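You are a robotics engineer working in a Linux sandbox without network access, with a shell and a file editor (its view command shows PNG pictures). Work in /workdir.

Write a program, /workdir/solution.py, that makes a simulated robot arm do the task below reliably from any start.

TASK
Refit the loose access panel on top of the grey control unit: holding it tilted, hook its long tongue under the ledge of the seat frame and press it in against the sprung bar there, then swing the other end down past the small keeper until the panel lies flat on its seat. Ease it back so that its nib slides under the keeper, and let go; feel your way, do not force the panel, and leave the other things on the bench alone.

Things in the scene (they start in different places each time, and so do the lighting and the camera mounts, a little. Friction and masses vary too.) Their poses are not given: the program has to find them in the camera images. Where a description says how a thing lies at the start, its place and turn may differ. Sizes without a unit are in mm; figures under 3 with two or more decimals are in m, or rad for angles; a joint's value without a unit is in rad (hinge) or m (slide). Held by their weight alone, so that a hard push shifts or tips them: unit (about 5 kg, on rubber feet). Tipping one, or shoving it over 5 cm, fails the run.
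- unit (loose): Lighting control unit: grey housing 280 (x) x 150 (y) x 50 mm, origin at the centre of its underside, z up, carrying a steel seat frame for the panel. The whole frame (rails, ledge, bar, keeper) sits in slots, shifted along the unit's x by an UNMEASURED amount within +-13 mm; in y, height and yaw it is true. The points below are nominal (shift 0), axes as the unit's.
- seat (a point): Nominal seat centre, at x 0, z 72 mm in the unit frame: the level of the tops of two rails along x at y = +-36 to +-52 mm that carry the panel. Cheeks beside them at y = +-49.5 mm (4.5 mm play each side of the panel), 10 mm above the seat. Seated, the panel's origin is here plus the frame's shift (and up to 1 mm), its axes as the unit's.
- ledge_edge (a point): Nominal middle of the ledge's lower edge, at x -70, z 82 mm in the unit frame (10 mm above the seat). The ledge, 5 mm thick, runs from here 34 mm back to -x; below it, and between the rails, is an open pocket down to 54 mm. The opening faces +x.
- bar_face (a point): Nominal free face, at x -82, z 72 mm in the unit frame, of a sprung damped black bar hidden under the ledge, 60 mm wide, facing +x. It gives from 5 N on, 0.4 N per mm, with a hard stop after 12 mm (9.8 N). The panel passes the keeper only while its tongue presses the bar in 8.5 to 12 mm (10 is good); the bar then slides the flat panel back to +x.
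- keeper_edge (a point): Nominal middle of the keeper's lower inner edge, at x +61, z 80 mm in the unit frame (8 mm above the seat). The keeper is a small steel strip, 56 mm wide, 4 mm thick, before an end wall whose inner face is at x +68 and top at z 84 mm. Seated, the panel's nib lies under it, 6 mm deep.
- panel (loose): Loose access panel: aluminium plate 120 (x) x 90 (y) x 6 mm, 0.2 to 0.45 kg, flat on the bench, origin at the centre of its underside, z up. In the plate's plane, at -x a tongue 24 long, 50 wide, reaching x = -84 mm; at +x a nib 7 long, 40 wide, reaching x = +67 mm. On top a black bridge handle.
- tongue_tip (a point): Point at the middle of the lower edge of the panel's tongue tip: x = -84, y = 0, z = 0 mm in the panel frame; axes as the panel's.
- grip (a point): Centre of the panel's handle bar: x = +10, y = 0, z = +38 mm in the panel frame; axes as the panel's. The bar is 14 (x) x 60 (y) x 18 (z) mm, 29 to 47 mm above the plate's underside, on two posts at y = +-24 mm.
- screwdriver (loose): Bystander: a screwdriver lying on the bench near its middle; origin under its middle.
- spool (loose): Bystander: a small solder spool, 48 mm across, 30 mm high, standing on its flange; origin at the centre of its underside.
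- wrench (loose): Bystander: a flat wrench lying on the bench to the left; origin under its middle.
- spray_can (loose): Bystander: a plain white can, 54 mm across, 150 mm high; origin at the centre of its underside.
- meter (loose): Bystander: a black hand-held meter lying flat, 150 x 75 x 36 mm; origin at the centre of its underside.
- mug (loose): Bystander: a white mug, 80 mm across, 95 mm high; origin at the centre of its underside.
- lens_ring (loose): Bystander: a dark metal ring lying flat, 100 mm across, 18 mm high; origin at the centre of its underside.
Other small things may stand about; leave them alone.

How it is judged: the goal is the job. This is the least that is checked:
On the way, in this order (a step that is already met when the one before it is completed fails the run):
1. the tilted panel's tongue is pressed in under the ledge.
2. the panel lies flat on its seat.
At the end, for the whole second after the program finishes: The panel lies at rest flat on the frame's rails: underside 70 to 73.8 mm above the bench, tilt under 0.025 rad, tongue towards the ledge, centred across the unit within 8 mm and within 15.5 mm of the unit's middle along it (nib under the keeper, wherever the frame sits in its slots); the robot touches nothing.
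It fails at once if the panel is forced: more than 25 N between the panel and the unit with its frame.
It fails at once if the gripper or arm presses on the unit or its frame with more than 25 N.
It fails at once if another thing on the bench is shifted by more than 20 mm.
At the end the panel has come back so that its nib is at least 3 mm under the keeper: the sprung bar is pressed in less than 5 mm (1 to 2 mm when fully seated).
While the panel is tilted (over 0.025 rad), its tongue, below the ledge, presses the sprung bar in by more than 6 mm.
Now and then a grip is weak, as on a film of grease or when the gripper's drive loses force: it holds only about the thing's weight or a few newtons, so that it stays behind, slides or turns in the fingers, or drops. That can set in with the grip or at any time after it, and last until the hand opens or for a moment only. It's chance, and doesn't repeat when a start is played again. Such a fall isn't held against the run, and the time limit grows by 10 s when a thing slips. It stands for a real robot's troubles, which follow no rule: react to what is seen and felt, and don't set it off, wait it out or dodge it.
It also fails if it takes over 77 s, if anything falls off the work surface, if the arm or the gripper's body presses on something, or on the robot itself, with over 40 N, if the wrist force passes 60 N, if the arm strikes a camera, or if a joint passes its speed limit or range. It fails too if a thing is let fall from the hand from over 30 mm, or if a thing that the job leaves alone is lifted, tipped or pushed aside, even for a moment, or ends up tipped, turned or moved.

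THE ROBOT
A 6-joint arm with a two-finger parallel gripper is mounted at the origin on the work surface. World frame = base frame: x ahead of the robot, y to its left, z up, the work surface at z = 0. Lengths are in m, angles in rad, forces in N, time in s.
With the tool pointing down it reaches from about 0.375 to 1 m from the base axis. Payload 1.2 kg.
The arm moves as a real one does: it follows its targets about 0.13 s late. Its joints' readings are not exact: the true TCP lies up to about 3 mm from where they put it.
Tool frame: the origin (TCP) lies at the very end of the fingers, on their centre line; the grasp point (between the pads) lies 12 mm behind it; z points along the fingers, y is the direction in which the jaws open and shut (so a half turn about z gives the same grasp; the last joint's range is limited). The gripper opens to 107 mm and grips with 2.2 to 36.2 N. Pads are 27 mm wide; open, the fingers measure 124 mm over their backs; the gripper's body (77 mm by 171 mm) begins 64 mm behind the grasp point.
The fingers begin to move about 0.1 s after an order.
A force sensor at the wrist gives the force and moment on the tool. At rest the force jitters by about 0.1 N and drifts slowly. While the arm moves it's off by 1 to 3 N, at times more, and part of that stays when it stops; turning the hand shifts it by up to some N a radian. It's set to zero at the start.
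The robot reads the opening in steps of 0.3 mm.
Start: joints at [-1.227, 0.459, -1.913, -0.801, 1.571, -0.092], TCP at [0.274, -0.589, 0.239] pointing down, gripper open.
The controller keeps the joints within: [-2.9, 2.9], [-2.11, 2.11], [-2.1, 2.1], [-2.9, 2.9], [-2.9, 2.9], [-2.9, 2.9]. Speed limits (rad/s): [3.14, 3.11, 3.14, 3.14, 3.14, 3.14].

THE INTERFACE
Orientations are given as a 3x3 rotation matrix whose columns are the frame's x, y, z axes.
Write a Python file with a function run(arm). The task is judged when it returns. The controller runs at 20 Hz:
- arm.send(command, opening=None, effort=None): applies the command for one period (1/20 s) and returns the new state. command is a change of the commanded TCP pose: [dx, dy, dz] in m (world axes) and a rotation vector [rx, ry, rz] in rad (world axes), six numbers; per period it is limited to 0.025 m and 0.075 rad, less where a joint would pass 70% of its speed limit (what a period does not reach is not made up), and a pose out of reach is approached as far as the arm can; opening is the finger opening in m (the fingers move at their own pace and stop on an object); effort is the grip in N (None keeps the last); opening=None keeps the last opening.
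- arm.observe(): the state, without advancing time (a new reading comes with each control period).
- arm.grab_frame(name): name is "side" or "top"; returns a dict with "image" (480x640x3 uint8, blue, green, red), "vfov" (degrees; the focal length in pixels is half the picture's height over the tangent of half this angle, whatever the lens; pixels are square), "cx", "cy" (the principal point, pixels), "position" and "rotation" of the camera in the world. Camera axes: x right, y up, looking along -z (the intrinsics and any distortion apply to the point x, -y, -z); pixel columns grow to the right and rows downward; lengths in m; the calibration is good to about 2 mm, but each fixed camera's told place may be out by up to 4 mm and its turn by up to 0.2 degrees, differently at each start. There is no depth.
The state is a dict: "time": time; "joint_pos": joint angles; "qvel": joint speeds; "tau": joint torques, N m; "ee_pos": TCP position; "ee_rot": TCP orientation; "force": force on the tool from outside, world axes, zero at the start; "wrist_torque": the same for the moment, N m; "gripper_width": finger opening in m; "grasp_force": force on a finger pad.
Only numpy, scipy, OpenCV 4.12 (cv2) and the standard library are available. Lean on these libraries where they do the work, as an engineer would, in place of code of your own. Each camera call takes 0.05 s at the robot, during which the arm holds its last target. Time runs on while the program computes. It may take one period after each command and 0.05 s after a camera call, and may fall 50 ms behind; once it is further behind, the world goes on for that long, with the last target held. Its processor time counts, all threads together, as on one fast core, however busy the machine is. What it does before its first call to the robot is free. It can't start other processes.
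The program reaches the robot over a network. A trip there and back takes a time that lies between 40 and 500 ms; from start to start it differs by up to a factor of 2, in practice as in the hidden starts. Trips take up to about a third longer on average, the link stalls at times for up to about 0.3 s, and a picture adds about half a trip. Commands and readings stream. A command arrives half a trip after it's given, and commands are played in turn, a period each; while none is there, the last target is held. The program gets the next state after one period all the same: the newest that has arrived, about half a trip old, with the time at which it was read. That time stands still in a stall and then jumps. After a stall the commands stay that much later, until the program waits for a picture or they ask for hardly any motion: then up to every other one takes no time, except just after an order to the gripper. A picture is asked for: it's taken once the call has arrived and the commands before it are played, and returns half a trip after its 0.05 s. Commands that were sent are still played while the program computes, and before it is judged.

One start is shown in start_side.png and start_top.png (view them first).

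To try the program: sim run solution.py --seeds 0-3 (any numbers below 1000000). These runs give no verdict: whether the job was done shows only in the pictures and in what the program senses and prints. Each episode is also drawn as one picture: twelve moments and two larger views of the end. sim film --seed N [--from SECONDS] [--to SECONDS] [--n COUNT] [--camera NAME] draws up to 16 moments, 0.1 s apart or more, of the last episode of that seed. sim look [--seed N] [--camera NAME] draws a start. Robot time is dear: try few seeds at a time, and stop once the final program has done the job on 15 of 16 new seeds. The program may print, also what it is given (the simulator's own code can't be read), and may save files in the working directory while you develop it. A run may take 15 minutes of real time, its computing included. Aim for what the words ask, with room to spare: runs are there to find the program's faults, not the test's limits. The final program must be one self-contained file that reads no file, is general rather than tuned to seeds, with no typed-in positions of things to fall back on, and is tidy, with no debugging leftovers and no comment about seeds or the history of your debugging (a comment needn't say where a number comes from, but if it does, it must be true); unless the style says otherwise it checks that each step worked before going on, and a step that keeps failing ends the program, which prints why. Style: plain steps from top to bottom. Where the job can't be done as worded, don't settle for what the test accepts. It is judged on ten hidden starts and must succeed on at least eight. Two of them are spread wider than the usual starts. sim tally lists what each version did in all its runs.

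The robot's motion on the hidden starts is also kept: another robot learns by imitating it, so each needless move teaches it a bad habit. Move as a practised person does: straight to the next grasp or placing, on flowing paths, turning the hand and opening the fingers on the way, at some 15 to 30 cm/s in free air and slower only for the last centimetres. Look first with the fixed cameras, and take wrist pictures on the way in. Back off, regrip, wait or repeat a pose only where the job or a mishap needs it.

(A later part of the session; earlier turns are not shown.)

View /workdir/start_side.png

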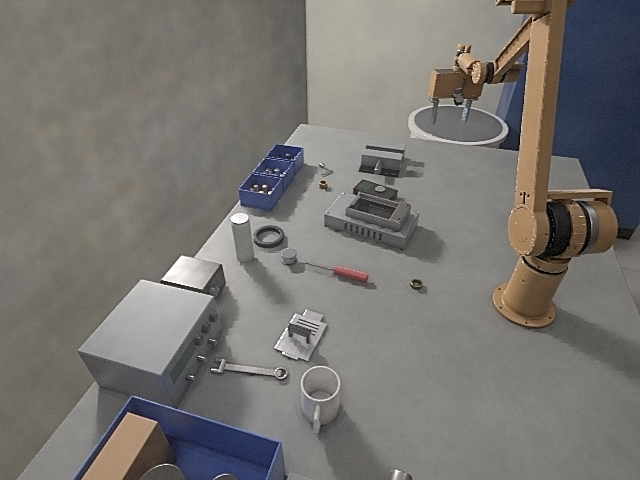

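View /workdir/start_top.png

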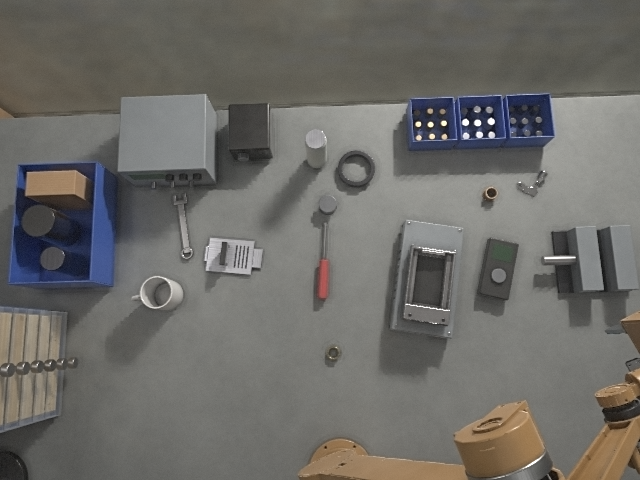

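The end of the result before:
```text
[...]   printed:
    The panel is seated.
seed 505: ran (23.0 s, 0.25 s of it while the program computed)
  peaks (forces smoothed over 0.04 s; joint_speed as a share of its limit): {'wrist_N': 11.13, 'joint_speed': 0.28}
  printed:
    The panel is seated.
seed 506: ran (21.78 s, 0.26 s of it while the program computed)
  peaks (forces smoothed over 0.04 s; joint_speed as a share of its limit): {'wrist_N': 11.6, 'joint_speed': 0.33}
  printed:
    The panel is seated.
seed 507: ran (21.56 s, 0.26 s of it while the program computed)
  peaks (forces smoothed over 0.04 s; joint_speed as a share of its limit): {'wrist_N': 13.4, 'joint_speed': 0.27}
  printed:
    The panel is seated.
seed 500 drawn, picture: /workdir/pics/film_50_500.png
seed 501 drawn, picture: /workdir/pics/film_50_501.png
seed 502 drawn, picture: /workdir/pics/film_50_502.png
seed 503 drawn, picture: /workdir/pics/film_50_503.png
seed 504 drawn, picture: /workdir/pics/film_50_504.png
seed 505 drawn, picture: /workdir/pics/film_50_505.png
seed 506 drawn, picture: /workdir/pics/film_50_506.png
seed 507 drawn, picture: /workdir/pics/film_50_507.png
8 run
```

```bash
cd /workdir && sim run solution.py --seeds 508-515 2>&1 | tail -80
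```

```bash
cd /workdir && cat solution.py
```

```text
seed 508: ran (20.69 s, 0.29 s of it while the program computed)
  peaks (forces smoothed over 0.04 s; joint_speed as a share of its limit): {'wrist_N': 11.23, 'joint_speed': 0.41}
  printed:
    The panel is seated.
seed 509: ran (20.41 s, 0.28 s of it while the program computed)
  peaks (forces smoothed over 0.04 s; joint_speed as a share of its limit): {'wrist_N': 11.17, 'joint_speed': 0.29}
  printed:
    The panel is seated.
seed 510: ran (30.07 s, 0.81 s of it while the program computed)
  peaks (forces smoothed over 0.04 s; joint_speed as a share of its limit): {'wrist_N': 12.22, 'joint_speed': 0.43}
  printed:
    6.9 s: the panel slipped out of the fingers; looking again
    The panel is seated.
seed 511: ran (23.19 s, 0.27 s of it while the program computed)
  peaks (forces smoothed over 0.04 s; joint_speed as a share of its limit): {'wrist_N': 12.16, 'joint_speed': 0.34}
  printed:
    The panel is seated.
seed 512: ran (19.17 s, 0.25 s of it while the program computed)
  peaks (forces smoothed over 0.04 s; joint_speed as a share of its limit): {'wrist_N': 10.83, 'joint_speed': 0.33}
  printed:
    The panel is seated.
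seed 513: ran (22.37 s, 0.26 s of it while the program computed)
  peaks (forces smoothed over 0.04 s; joint_speed as a share of its limit): {'wrist_N': 10.65, 'joint_speed': 0.29}
  printed:
    The panel is seated.
seed 514: ran (22.88 s, 0.24 s of it while the program computed)
  peaks (forces smoothed over 0.04 s; joint_speed as a share of its limit): {'wrist_N': 12.68, 'joint_speed': 0.36}
  printed:
    The panel is seated.
seed 515: ran (20.52 s, 0.33 s of it while the program computed)
  peaks (forces smoothed over 0.04 s; joint_speed as a share of its limit): {'wrist_N': 10.68, 'joint_speed': 0.3}
  printed:
    The panel is seated.
seed 508 drawn, picture: /workdir/pics/film_58_508.png
seed 509 drawn, picture: /workdir/pics/film_58_509.png
seed 510 drawn, picture: /workdir/pics/film_58_510.png
seed 511 drawn, picture: /workdir/pics/film_58_511.png
seed 512 drawn, picture: /workdir/pics/film_58_512.png
seed 513 drawn, picture: /workdir/pics/film_58_513.png
seed 514 drawn, picture: /workdir/pics/film_58_514.png
seed 515 drawn, picture: /workdir/pics/film_58_515.png
8 run
```

```text
"""Refit the access panel: find it and its frame, pick it up, and feel it into its seat.

Lengths in the panel's and the frame's own axes are in mm, world lengths in m.
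"""
from collections import deque
from itertools import product

import cv2
import numpy as np
from scipy import ndimage, optimize
from scipy.spatial.transform import Rotation

MM = 1e-3
DT = 0.05
X, Y, Z = np.eye(3)


class Mishap(Exception):
    """A step did not work; letting go and looking again may mend it."""


class GiveUp(Exception):
    """The job cannot go on."""


def turn(x=0.0, y=0.0, z=0.0):
    """Rotation matrix: roll x, then pitch y, then yaw z."""
    return Rotation.from_euler("xyz", [x, y, z]).as_matrix()


def rotvec(rot):
    return Rotation.from_matrix(rot).as_rotvec()


# ---------------------------------------------------------------- seeing

class Picture:
    """A camera frame whose log brightness can be sampled at world points."""

    def __init__(self, frame):
        self.position, self.rotation = frame["position"], frame["rotation"]
        self.centre = np.array([frame["cx"], frame["cy"]])
        self.focal = frame["image"].shape[0] / 2 / np.tan(np.radians(frame["vfov"]) / 2)
        grey = np.log(cv2.cvtColor(frame["image"], cv2.COLOR_BGR2GRAY).astype(np.float32) + 20)
        self.fine = cv2.resize(cv2.GaussianBlur(grey, (0, 0), 0.5), None, fx=3, fy=3, interpolation=cv2.INTER_CUBIC)

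    def project(self, points):
        q = (points - self.position) @ self.rotation
        return self.centre + self.focal * q[..., :2] / q[..., 2:] * [-1, 1]

    def sample(self, points):
        uv = 3 * self.project(points) + 1
        return ndimage.map_coordinates(self.fine, [uv[..., 1], uv[..., 0]], order=1, mode="nearest")


class Marks:
    """A thing's look: groups of (darker points, lighter points, weight), in mm in its own axes."""

    def __init__(self, groups):
        self.dark = np.concatenate([dark for dark, _, _ in groups]) * MM
        self.light = np.concatenate([light for _, light, _ in groups]) * MM
        self.weight = np.concatenate([np.full(len(dark), weight / len(dark)) for dark, _, weight in groups])

    def score(self, picture, origin, axes):
        """How well the picture shows the marks at this pose; origin may be a list of places."""
        origin = np.asarray(origin)[..., None, :]
        step = picture.sample(self.light @ axes.T + origin) - picture.sample(self.dark @ axes.T + origin)
        return np.tanh(step / 0.5) @ self.weight


def stripe(start, end, to_light, weight, count=12):
    """A dark line with something lighter at the offset to_light."""
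    points = np.linspace(start, end, count)
    return points, points + to_light, weight


def edge(start, end, to_light, weight, count=12):
    points = np.linspace(start, end, count)
    return points - to_light, points + to_light, weight


def circle(count):
    angles = np.linspace(0, 2 * np.pi, count, endpoint=False)
    return np.c_[np.cos(angles), np.sin(angles), np.zeros(count)]


def spot(centre, weight):
    """A screw head: dark for a positive weight, bright for a negative one."""
    return np.tile(centre, (8, 1)), centre + 7 * circle(8), weight


SIDES = (-1, 1)
SLOTS = ([stripe((x, -27, 6), (x, 27, 6), 5 * s * X, 0.5) for x in (-45, -35, -25, -15) for s in SIDES]
         + [edge((-45, 30 * s, 6), (-15, 30 * s, 6), 2.5 * s * Y, 1, 4) for s in SIDES])
OUTLINE = ([edge((-57, 45 * s, 5), (57, 45 * s, 5), -2 * s * Y, 1.5, 24) for s in SIDES]
           + [edge((-82, 25 * s, 5), (-64, 25 * s, 5), -2 * s * Y, 0.3, 4) for s in SIDES]
           + [edge((60 * e, 29 * s, 5), (60 * e, 43 * s, 5), -2 * e * X, 0.3, 4) for s in SIDES for e in SIDES]
           + [edge((-84, -22, 5), (-84, 22, 5), 2 * X, 0.6)])
DARK_OUTLINE = [(light, dark, weight) for dark, light, weight in OUTLINE]
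HANDLE = [stripe((10, -26, 40), (10, 26, 40), (x, 0, -34), 0.7) for x in (-63, 38)]
PANEL, DARK_PANEL = Marks(SLOTS + OUTLINE + HANDLE), Marks(SLOTS + DARK_OUTLINE + HANDLE)
POCKET = Marks([edge((-50, 34 * s, 72), (50, 34 * s, 72), 9 * s * Y, 1, 20) for s in SIDES]
               + [edge((62 * s, -25, 72), (62 * s, 25, 72), 12 * s * X, 0.5) for s in SIDES])
FRAME = Marks([spot((-95, 40 * s, 88), 1.5) for s in SIDES]
              + [edge((-55, 35.5 * s, 72), (50, 35.5 * s, 72), 3 * s * Y, 1, 20) for s in SIDES]
              + [stripe((-50, -25, 60), (-50, 25, 60), (-32, 0, 27), 1, 8)])
HOUSING = Marks([spot((130 * e, 65 * s, 51), -0.7) for e in SIDES for s in SIDES])


def vents(side):
    """The seven vents in the housing's wall at +y (side 1) or -y (side -1)."""
    y = 75 * side
    return Marks([stripe((x, y, 17), (x, y, 38), 8 * s * X, 0.3, 4) for x in range(-60, 61, 20) for s in SIDES]
                 + [edge((-60, y, 27.5 + 14 * s), (60, y, 27.5 + 14 * s), 3 * s * Z, 1.5, 7) for s in SIDES])


def handle(picture, origin, axes):
    """The outline of the panel's handle bar as this camera sees it."""
    view = (picture.position - origin) @ axes
    along = [29 if s * view[0] > 0 else 47 for s in SIDES]
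    across = [29 if s * view[1] > 0 else 47 for s in SIDES]
    return ([edge((10 + 7 * s, -17, z), (10 + 7 * s, 17, z), 3 * s * X, 1, 8) for s, z in zip(SIDES, along)]
            + [edge((6, 30 * s, z), (14, 30 * s, z), 3 * s * Y, 0.5, 3) for s, z in zip(SIDES, across)])


def grid(xs, ys):
    """Horizontal offsets in m from ranges in mm."""
    return np.stack(np.meshgrid(xs, ys, 0), -1).reshape(-1, 3) * MM


SLOT_SHIFTS = grid((-10, -2, 0, 2, 10), (-2.5, 0, 2.5))     # the slots also match one pitch off


def climb(score, start, steps):
    """(value, place) of the maximum of score near start."""
    simplex = np.vstack([np.zeros(len(steps)), np.eye(len(steps))])
    best = optimize.minimize(lambda u: -score(start + u * steps), simplex[0], method="Nelder-Mead",
                             options=dict(initial_simplex=simplex, xatol=0.05, fatol=0.01))
    return -best.fun, start + best.x * steps


def candidates(picture, marks, middle, cell, blur, count, level=0.0):
    """Likely (origin, yaw) of marks that look alike after a half turn about their point middle."""
    middle = np.array(middle) * MM
    xs, ys = np.arange(0.25, 0.9, cell), np.arange(-0.55, 0.55, cell)
    plan = picture.sample(np.stack(np.broadcast_arrays(xs[:, None], ys, level + middle[2]), -1))
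    plan = np.tanh((plan - cv2.GaussianBlur(plan, (0, 0), blur / cell)) / 0.15)
    points, weights = np.r_[marks.dark, marks.light] - middle, np.r_[-marks.weight, marks.weight]
    half = int(np.linalg.norm(points, axis=1).max() / cell) + 1
    yaws = np.radians(np.arange(0, 180, 6))
    responses = np.zeros((len(yaws), *plan.shape), np.float32)
    for yaw, response in zip(yaws, responses):
        kernel = np.zeros((2 * half + 1,) * 2, np.float32)
        i, j, _ = np.round(points @ turn(z=yaw).T / cell).astype(int).T + half
        np.add.at(kernel, (i, j), weights)
        response[:] = cv2.filter2D(plan, -1, kernel)
    best = responses.max(0)
    peaks = np.argwhere(best == cv2.dilate(best, np.ones((7, 7))))
    for i, j in peaks[np.argsort(-best[tuple(peaks.T)])[:count]]:
        for yaw in yaws[responses[:, i, j].argmax()] - np.array([0, np.pi]):
            yield np.array([xs[i], ys[j], level + middle[2]]) - turn(z=yaw) @ middle, yaw


def level_fit(picture, marks, starts, shifts, swerves=(-0.04, 0, 0.04)):
    """(score, origin, yaw) of the best level pose of the marks around the given starts."""
    tries = []
    for (origin, yaw), swerve in product(starts, swerves):
        axes = turn(z=yaw + swerve)
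        origins = origin + shifts @ axes.T
        scores = marks.score(picture, origins, axes)
        tries.append((scores.max(), origins[scores.argmax()], yaw + swerve))
    fits = []
    for _, origin, yaw in sorted(tries, key=lambda t: -t[0])[:3]:
        score, (x, y, yaw) = climb(lambda p: marks.score(picture, (p[0], p[1], origin[2]), turn(z=p[2])),
                                   np.r_[origin[:2], yaw], [1.5 * MM, 1.5 * MM, 0.03])
        fits.append((score, np.array([x, y, origin[2]]), yaw))
    return max(fits, key=lambda fit: fit[0])


def find_frame(top, side):
    """Pose of the seat frame (origin on the bench under the seat) and the position corrections for both cameras."""
    starts = candidates(top, POCKET, (0, 0, 72), 5 * MM, 40 * MM, 3)
    shifts = grid(np.arange(-21, 22, 3), np.arange(-9, 10, 3))
    score, origin, yaw = level_fit(top, FRAME, starts, shifts, np.linspace(-0.15, 0.15, 7))
    if score < 4:
        raise GiveUp("the seat frame is not to be seen")

    def with_housing(p):
        place, axes = np.r_[p[:2], 0], turn(z=p[2])
        return FRAME.score(top, place, axes) + HOUSING.score(top, place - p[3] * axes[:, 0], axes)

    start = max((np.r_[origin[:2], yaw, shift] for shift in np.arange(-14, 15, 2) * MM), key=with_housing)
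    _, (x, y, yaw, shift) = climb(with_housing, start, [MM, MM, 0.01, MM])
    origin, axes = np.array([x, y, 0]), turn(z=yaw)

    # The cameras' told places differ a little from the true ones: settle on a place between their two views,
    # trusting the slanting side view less along its line of sight.
    housing = origin - shift * axes[:, 0]
    wall = vents(np.sign((side.position - origin) @ axes[:, 1]))
    gaps = grid(np.arange(-10, 11), np.arange(-14, 15))
    gap = gaps[np.argmax(FRAME.score(side, origin + gaps, axes) + HOUSING.score(side, housing + gaps, axes)
                         + wall.score(side, housing + gaps, axes))]
    sight = (origin - side.position) * (1, 1, 0)
    sight /= np.linalg.norm(sight)
    share = 0.5 * gap - 0.25 * (gap @ sight) * sight
    return (origin + share, axes), {"top": share, "side": share - gap}


def find_panel(top):
    """Pose of the panel lying flat on the bench."""
    starts = list(candidates(top, Marks(SLOTS), (-30, 0, 6), 2.5 * MM, 6 * MM, 4))
    score, origin, yaw = level_fit(top, PANEL, starts, SLOT_SHIFTS)
    if score < 7:
        score, origin, yaw = max((score, origin, yaw), level_fit(top, DARK_PANEL, starts, SLOT_SHIFTS),
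                                 key=lambda fit: fit[0])
    if score < 4.5:
        raise GiveUp("the panel is not to be seen")
    return origin, turn(z=yaw)


def find_can(top, side):
    """Place of the tall can: a circle of its size at its height from above, with its outline from the side."""
    def outlined(picture, centres, outward):
        core, inner, outer = (picture.sample(centres + radius * MM * outward) for radius in (12, 22, 31))
        return (np.tanh(abs(inner - outer) / 0.1) - 0.7 * np.tanh(abs(core - inner) / 0.2)).mean(-1)

    cell, corner = 2 * MM, np.array([0.35, -0.45, 0.15])
    plan = top.sample(corner + cell * np.moveaxis(np.mgrid[:280, :450, :1], 0, -1)[:, :, 0])
    circles = cv2.HoughCircles(cv2.convertScaleAbs(plan - 3.2, alpha=100), cv2.HOUGH_GRADIENT, 1, 10,
                               param1=30, param2=8, minRadius=12, maxRadius=15)
    if circles is None:
        raise GiveUp("the top picture shows nothing round where the can should be")
    ring, scores = circle(20), {}
    for j, i, _ in circles[0, :40]:
        lids = corner + cell * np.array([i, j, 0]) + grid((-3, 0, 3), (-3, 0, 3))[:, None]
        across = np.cross(lids[0, 0] - side.position, Z)
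        across = np.repeat(np.outer(SIDES, across / np.linalg.norm(across)), 8, axis=0)
        spine = lids - np.tile(np.linspace(0.01 * Z, 0.13 * Z, 8), (2, 1))
        scores[tuple(lids.mean(0)[0])] = (outlined(top, lids, ring).max()
                                          + (outlined(side, lids, ring) + outlined(side, spine, across)).max())
    return np.array(max(scores, key=scores.get)) * (1, 1, 0)


def find_stray_panel(top, side):
    """Pose of the panel lying at any height and slant, from both cameras."""
    starts = list(candidates(top, Marks(SLOTS), (-30, 0, 6), 2.5 * MM, 6 * MM, 4, level=40 * MM))
    fits = []
    for level in np.array([0, 27, 54, 80]) * MM:
        slid = [(o + (top.position - o) * (level - o[2]) / (top.position[2] - o[2]), yaw) for o, yaw in starts]
        _, origin, yaw = level_fit(top, PANEL, slid, SLOT_SHIFTS)
        axes = turn(z=yaw)
        above = Marks(SLOTS + OUTLINE + handle(top, origin, axes))
        aside = Marks(SLOTS + handle(side, origin, axes))
        ray = (top.position - origin) / (top.position[2] - origin[2])

        def pose(p):
            return origin + (p[0], p[1], 0) + p[2] * ray, axes @ turn(*p[3:])

        def both(p):
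            return above.score(top, *pose(p)) + aside.score(side, *pose(p))

        steps = np.array([MM, MM, 3 * MM, 0.06, 0.06, 0.015])
        _, best = climb(lambda p: above.score(top, *pose(p * (1, 1, 0, 1, 1, 1))), np.zeros(6), steps)
        best = max((np.r_[best[:2], rise, best[3:]] for rise in np.arange(-16, 17, 2) * MM), key=both)
        score, best = climb(both, best, steps)
        fits.append((score, *pose(best)))
    score, origin, axes = max(fits, key=lambda fit: fit[0])
    if score < 7.5:
        raise GiveUp("the panel is not to be seen with its handle up")
    if origin[2] < 5 * MM and axes[2, 2] > np.cos(0.1):
        return find_panel(top)
    return origin, axes


def corrected(picture, corrections, name):
    picture.position = picture.position + corrections[name]
    return picture


# ---------------------------------------------------------------- the arm

# Joint axes and link lengths, fitted to the arm's joint and TCP readings.
AXES = np.array([Z, Y, -Y, Y, Z, -Y])
SHOULDER, SIDESTEP, UPPER, FORE, WRIST, HAND = 0.2636, 0.06, 0.5184, 0.3792, 0.1538, 0.2178
LINKS = np.array([SHOULDER * Z + SIDESTEP * Y, UPPER * Z, FORE * Z, WRIST * Z, 0 * Z, -HAND * Y])
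FLANGE = np.array([Z, -X, -Y]).T
LIMITS = np.array([2.9, 2.11, 2.1, 2.9, 2.9, 2.9]) - 0.03
# The wrist link points outward at the start, and the hand then reaches no nearer than about 0.6 m.
# Folded inward it serves from 0.375 to about 0.7 m. The value is the sign of joint 5.
OUTWARD, INWARD = 1, -1
EASY_RADIUS = {OUTWARD: 0.75, INWARD: 0.5}
CLEAR = 0.165                          # a height that clears the tallest bystander, the can
# Outermost corners in the tool's axes: of the gripper's body and fingers, and of these with the panel.
BARE = np.array([*product((-65, 40), (-86, 86), (-76,)), *product((-14, 14), (-35, 35), (0,))]) * MM
LADEN = np.r_[BARE, np.array([*product((-45, 45), (-94, 94), (23,))]) * MM]


def forward(joints):
    pos, rot = np.zeros(3), np.eye(3)
    for step, link in zip(Rotation.from_rotvec(AXES * joints[:, None]).as_matrix(), LINKS):
        rot = rot @ step
        pos = pos + rot @ link
    return pos, rot @ FLANGE


def inverse(pos, rot, wrist, limits=LIMITS):
    """Joint angles for a TCP pose with the wrist outward or inward; None if out of reach."""
    centre = pos - HAND * rot[:, 2]
    base = np.arctan2(centre[1], centre[0]) - np.arcsin(SIDESTEP / np.hypot(*centre[:2]))
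    centre, pointing = centre @ turn(z=base), rot[:, 2] @ turn(z=base)
    pitch = np.arctan2(-wrist * pointing[2], wrist * pointing[0]) % (2 * np.pi)
< truncated lines 312-434 >
...akes up for the arm's give, per N of push


def stance_pose(frame, stance):
    """World pose of the panel at a stance."""
    tip, across, height, tilt = stance
    origin = np.array([tip + 84 * np.cos(tilt) + 6 * np.sin(tilt), across, height + 60 * np.sin(tilt)])
    return frame[0] + frame[1] @ origin * MM, frame[1] @ turn(y=-tilt)


def pose_stance(frame, origin, axes):
    origin, axes = (origin - frame[0]) @ frame[1] / MM, frame[1].T @ axes
    return np.array([(origin + axes @ (-84, 0, 6))[0], origin[1], (origin + axes @ (-60, 0, 0))[2],
                     np.arcsin(axes[2, 0])])


def in_frame(frame, panel):
    """Whether the panel lies along the frame between its cheeks."""
    tip, across, height, _ = pose_stance(frame, *panel)
    return panel[1][:, 0] @ frame[1][:, 0] > np.cos(0.15) and abs(across) < 12 and -100 < tip < -30 and height > 60


def seated(frame, panel):
    tip, across, height, tilt = pose_stance(frame, *panel)
    return in_frame(frame, panel) and abs(tip + 84) < 4 and abs(tilt) < 0.045 and abs(height - RAILS) < 4


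def crowded(panel, can):
    """Whether the gripper's body would meet the can when the fingers are on the handle."""
    beyond = abs(((can - panel[0]) @ panel[1] / MM - GRIP)[:2]) - (171 / 2, 77 / 2)
    return panel[0][2] < 55 * MM and np.linalg.norm(np.maximum(beyond, 0)) < 54 / 2


class Grasp:
    """The hand's pose on the panel, jaws across the handle bar, and the wrist's fold at the panel and at the frame."""

    def __init__(self, way, pick_wrist, fit_wrist):
        self.point, self.width = GRIP * MM, BAR_WIDTH
        self.axes = turn(z=way * np.pi / 2) @ np.diag([1.0, -1.0, -1.0])
        self.pick_wrist, self.fit_wrist = pick_wrist, fit_wrist

    def tool(self, origin, axes):
        return origin + axes @ self.point, axes @ self.axes

    def panel(self, pos, rot):
        axes = rot @ self.axes.T
        return pos - axes @ self.point, axes


def choose_grasp(hand, panel, frame):
    """The grasp that reaches the panel and the whole fitting with the least turning."""
    fitting = [stance_pose(frame, stance) for stance in (HOVER, (-97, 0, RAILS, SLANT), (-84, 0, RAILS, -0.02))]
    options = []
    for way, pick_wrist, fit_wrist in product(SIDES, (INWARD, OUTWARD), (INWARD, OUTWARD)):
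        if pick_wrist != fit_wrist and in_frame(frame, panel):
            continue
        grasp = Grasp(way, pick_wrist, fit_wrist)
        stops = [inverse(*grasp.tool(*panel), grasp.pick_wrist)]
        stops += [inverse(*grasp.tool(*pose), grasp.fit_wrist) for pose in fitting]
        if all(joints is not None for joints in stops):
            empty, laden = abs(stops[0] - hand.state["joint_pos"]), abs(stops[1] - stops[0])
            options.append((empty.sum() + 2 * laden.sum(), grasp))
    if not options:
        raise GiveUp("the panel or the frame is out of the arm's reach")
    return min(options, key=lambda option: option[0])[1]


def grip_is_firm(hand):
    return hand.state["grasp_force"] > 0.6 * EFFORT and abs(hand.state["gripper_width"] - BAR_WIDTH) < 1.5 * MM


def fingers_free(hand):
    return hand.state["gripper_width"] > BAR_WIDTH + 10 * MM and hand.state["grasp_force"] < 0.5


def check_still_held(hand):
    if hand.state["gripper_width"] < BAR_WIDTH - 5 * MM:
        raise Mishap("the panel slipped out of the fingers")


def pick(hand, grasp, panel):
    """Reach down over the handle and close on it."""
    pos, rot = grasp.tool(*panel)
    above = pos - 0.05 * rot[:, 2]
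    entry = waypoint(np.r_[above[:2], max(CLEAR + 0.015, above[2] + 0.02)], rot, grasp.pick_wrist)
    descent = [(waypoint(place, rot, grasp.pick_wrist), speed)
               for place, speed in ((above, 0.22), (pos - 0.015 * rot[:, 2], 0.15), (pos, 0.08))]
    hand.travel(arch(hand.joints, entry, BARE, 0.3) + descent, opening=OPENING)
    for _ in range(2):
        if hand.wait(1.5, lambda: grip_is_firm(hand), opening=0.0, effort=EFFORT):
            break
        check_still_held(hand)
        hand.wait(1.0, lambda: fingers_free(hand), opening=OPENING)
    else:
        raise Mishap("the fingers get no firm grip on the handle")
    hand.take_stock()
    grasp.point[1:] = ((hand.pos - panel[0]) @ panel[1])[1:]
    grasp.width = hand.state["gripper_width"]


def halfway(start, end, can, wrist):
    """Joint angles midway along a straight carry, kept so far off the can that a dropped panel can be regrasped."""
    place = (forward(start)[0] + forward(end)[0]) / 2
    away = (place - can) * (1, 1, 0)
    place += away * max(0.0, 0.18 / np.linalg.norm(away) - 1)
    return waypoint(place, forward((start + end) / 2)[1], wrist)


def carry(hand, grasp, panel, frame, can):
    """Bring the panel over the frame, tilted."""
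    folds = grasp.pick_wrist != grasp.fit_wrist
    if in_frame(frame, panel):
        tip, across, height, _ = pose_stance(frame, *panel)
        route = [((tip, across, height + 2, SLANT), 0.03), ((max(tip, -58), across, height + 3, SLANT), 0.04)]
        legs = [(waypoint(*grasp.tool(*stance_pose(frame, stance)), grasp.pick_wrist), speed)
                for stance, speed in route]
    else:
        origin, axes = panel
        off, up = (waypoint(*grasp.tool(np.r_[origin[:2], height], axes), grasp.pick_wrist)
                   for height in ((origin[2] + CLEAR) / 2, CLEAR))
        over = waypoint(*grasp.tool(*stance_pose(frame, (HOVER[TIP], 0, CLEAR / MM, SLANT))), grasp.fit_wrist)
        legs = [(off, 0.18), (up, 0.25)]
        if folds:
            legs += arch(up, over, LADEN, 0.28)
        else:
            legs += [(halfway(up, over, can, grasp.fit_wrist), 0.28), (over, 0.28)]
    legs.append((waypoint(*grasp.tool(*stance_pose(frame, HOVER)), grasp.fit_wrist), 0.16))
    if folds:
        hand.travel(legs)
        hand.wait(0.7)
        hand.take_stock()
    else:
        hand.travel(legs, watch=lambda: check_still_held(hand))


class Feel:
    """Slow moves of the held panel in the frame's axes, with the load that it meets."""

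    def __init__(self, hand, grasp, frame):
        self.hand, self.grasp, self.frame = hand, grasp, frame
        self.target = pose_stance(frame, *grasp.panel(hand.pos, hand.rot))
        self.tare()

    def tare(self):
        """Take the readings of a moment ago as no load."""
        self.zero = np.median(list(self.hand.wrenches)[:-3], axis=0)

    @property
    def stance(self):
        return pose_stance(self.frame, *self.grasp.panel(self.hand.state["ee_pos"], self.hand.state["ee_rot"]))

    @property
    def load(self):
        """Force and moment in the frame's axes."""
        return (self.hand.wrenches[-1] - self.zero).reshape(2, 3) @ self.frame[1]

    @property
    def push(self):
        """The force along the frame, taken from the moment, which is the steadier reading."""
        return -self.load[1, 1] / LEVER

    def step(self):
        self.hand.go(*self.grasp.tool(*stance_pose(self.frame, self.target)))
        check_still_held(self.hand)

    def towards(self, goal, axis, speed, lead):
        """Move the target in a line to goal, yielding after each period.

        Along the axis it moves at speed and stays within lead of the measured stance, which bounds
        the force on meeting something however late the readings are.
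        """
        way, start = np.asarray(goal) - self.target, self.target.copy()
        length, done, stuck = max(abs(way[axis]), 1e-9), 0.0, 0
        while done < length:
            room = lead - (self.target - self.stance)[axis] * np.sign(way[axis])
            advance = np.clip(min(speed * DT, room / 2), 0, length - done)
            stuck = stuck + 1 if advance < 0.1 * speed * DT else 0
            if stuck > 1.5 / DT:
                raise Mishap("the panel is stuck")
            done = min(length, done + advance + 1e-9)
            self.target = start + way * done / length
            self.step()
            yield

    def linger(self, seconds):
        for _ in range(round(seconds / DT)):
            self.step()
            yield

    def check_grip(self):
        if not grip_is_firm(self.hand):
            raise Mishap("the grip has gone weak")


def lower_to_contact(feel, across):
    """Lower the tilted panel until it touches; returns the height of its front edge there."""
    for tip, height, speed in ((-52, 96, 40), (-53.5, 90, 26), (-55, 85, 16), (-62, RAILS - 9, 9)):
        if feel.target[EDGE] > height:
            for _ in feel.towards((tip, across, height, SLANT), EDGE, speed, 0.45 * speed):
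                feel.tare()
                if feel.load[0, 2] > (4 if speed > 10 else 2.5):
                    return feel.stance[EDGE]
    raise Mishap("the panel did not meet the rails")


def touch_rails(feel):
    """Rest the plate's front edge on the rails, stepping off a cheek if it lands on one; returns their height."""
    across = 0.0
    for _ in range(5):
        height = lower_to_contact(feel, across)
        feel.target[EDGE] = height + 2
        if height < RAILS + 5:
            return height
        loads = sorted((feel.load for _ in feel.linger(0.4)), key=lambda load: load[0, 2])
        force, moment = np.mean(loads[-3:], axis=0)
        if force[2] < 2.5:      # only a graze, or the sensor's noise
            continue
        contact_y = (moment[0] - LEVER * force[1]) / force[2] / MM
        if abs(contact_y) < 15 or height > RAILS + 15 or abs(across) >= 10:
            break
        across -= 5 * np.sign(contact_y)
        for _ in feel.towards((feel.target[TIP], across, height + 2, SLANT), ACROSS, 15, 6):
            feel.check_grip()
        feel.hand.wait(0.2)
    raise Mishap("the panel does not come down between the cheeks")


def press_bar(feel):
    """Slide the tongue under the ledge and press the bar in; returns the tip's x at first touch."""
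    for _ in feel.towards(np.r_[BAR_FACE - 19, feel.target[1:]], TIP, 20, 6.5):
        feel.check_grip()
        if feel.push > 2.5 and feel.load[0, 0] > 1.5 and feel.stance[TIP] < -63:
            break
    else:
        raise Mishap("the tongue did not meet the bar")
    touch = feel.stance[TIP]
    for _ in feel.towards(np.r_[touch - PRESS + 9 * YIELD[TIP], feel.target[1:]], TIP, 20, 7):
        feel.check_grip()
        if feel.push > 13:
            raise Mishap("the tongue is blocked")
    return touch


def swing_down(feel, touch, rails):
    """Swing the nib past the keeper, keeping the bar pressed, until the panel lies on the rails."""
    trim, waited = 0.0, 0
    flat = 9 * YIELD[TILT]
    while feel.target[TILT] > flat:
        tip, _, _, tilt = feel.stance
        short = tip - (touch - PRESS)
        # Hold the measured press steady, stay above the keeper while it is short, and rise if the rails rub.
        if feel.target[TILT] < SLANT - 0.04:
            trim = np.clip(trim - 0.06 * short, -2.5, 2.5)
        at_keeper = feel.target[TILT] < 0.12
        rate = 0 if at_keeper and short > 1.5 else np.clip((0.06 - (tilt - feel.target[TILT])) / 2, 0, 0.2 * DT)
        waited = waited + 1 if rate < 0.02 * DT else 0
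        feel.target[TIP] = touch - PRESS + 9 * YIELD[TIP] + trim
        feel.target[TILT] = max(flat, feel.target[TILT] - rate)
        feel.target[EDGE] = min(rails + 5, feel.target[EDGE] + np.clip(0.05 * (feel.load[0, 2] - 4), 0, 0.25))
        feel.step()
        feel.check_grip()
        if waited > 1.5 / DT or feel.push > 14 or (tilt > 0.04 and feel.load[0, 2] > 9):
            raise Mishap("the nib does not pass the keeper")
    for _ in feel.towards((*feel.target[:EDGE], rails - 4, flat), EDGE, 5, 2):
        if feel.load[0, 2] > 5:
            break
    _, _, height, tilt = feel.stance
    if feel.load[0, 2] < 5 or not -2.5 < height - rails < 4.5 or tilt > 0.03:
        raise Mishap("the panel does not lie flat on the rails")
    feel.target[EDGE] = height - 0.5


def ease_back(feel, touch):
    """Let the bar slide the nib under the keeper."""
    goal = np.array([touch - 1.5, *feel.target[ACROSS:TILT], 0]) + 5 * YIELD
    for _ in feel.towards(goal, TIP, 16, 3):
        feel.check_grip()
    if not feel.hand.wait(0.8, lambda: feel.stance[TIP] > touch - 4.2):
        raise Mishap("the nib does not slide under the keeper")
    if feel.hand.state["gripper_width"] > feel.grasp.width + 0.45 * MM:
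        raise Mishap("the panel has turned in the fingers")


def let_go(hand, rise):
    """Open the fingers; returns the legs that lift them off the handle."""
    if not hand.wait(1.5, lambda: fingers_free(hand), opening=OPENING):
        raise GiveUp("the fingers do not open")
    off = hand.pos - 0.025 * hand.rot[:, 2]
    return [(waypoint(off, hand.rot, hand.wrist), 0.12), (waypoint(off + rise * Z, hand.rot, hand.wrist), 0.22)]


def stand_aside(hand):
    """Let go and swing the arm out of the cameras' view of the place where the hand was."""
    legs = let_go(hand, max(0.01, CLEAR - hand.pos[2]))
    aside = legs[-1][0].copy()
    aside[0] = max(aside[0] - 0.85, -1.3)
    hand.travel(legs + [(aside, 0.3)])


def look_again(arm, frame, corrections):
    """The panel's pose after a mishap."""
    top, side = (corrected(Picture(arm.grab_frame(name)), corrections, name) for name in ("top", "side"))
    origin, axes = find_stray_panel(top, side)
    roll, pitch, yaw = Rotation.from_matrix(axes).as_euler("xyz")
    if in_frame(frame, (origin, axes)) and abs(roll) < 0.07:    # it rests on both rails
        axes = turn(0, pitch, yaw)
    return origin, axes


def first_look(arm):
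    """Poses of the frame and the panel, the can's place, and the cameras' corrections."""
    top, side = Picture(arm.grab_frame("top")), Picture(arm.grab_frame("side"))
    frame, corrections = find_frame(top, side)
    top, side = corrected(top, corrections, "top"), corrected(side, corrections, "side")
    return frame, find_panel(top), find_can(top, side), corrections


def refit(arm):
    hand = Hand(arm)
    frame, panel, can, corrections = first_look(arm)
    for _ in range(4):
        try:
            grasp = choose_grasp(hand, panel, frame)
            pick(hand, grasp, panel)
            carry(hand, grasp, panel, frame, can)
            feel = Feel(hand, grasp, frame)
            rails = touch_rails(feel)
            touch = press_bar(feel)
            swing_down(feel, touch, rails)
            ease_back(feel, touch)
            hand.travel(let_go(hand, 0.04))
            return
        except Mishap as mishap:
            print(f"{hand.state['time']:.1f} s: {mishap}; looking again")
        stand_aside(hand)
        panel = look_again(arm, frame, corrections)
        if seated(frame, panel):
            return
        if crowded(panel, can):
            raise GiveUp("the panel fell too near the can for the gripper to get at it")
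    raise GiveUp("four tries did not seat the panel")


def run(arm):
    cv2.setNumThreads(0)
    try:
        refit(arm)
        print("The panel is seated.")
    except GiveUp as reason:
        print(f"Stopped: {reason}.")
```

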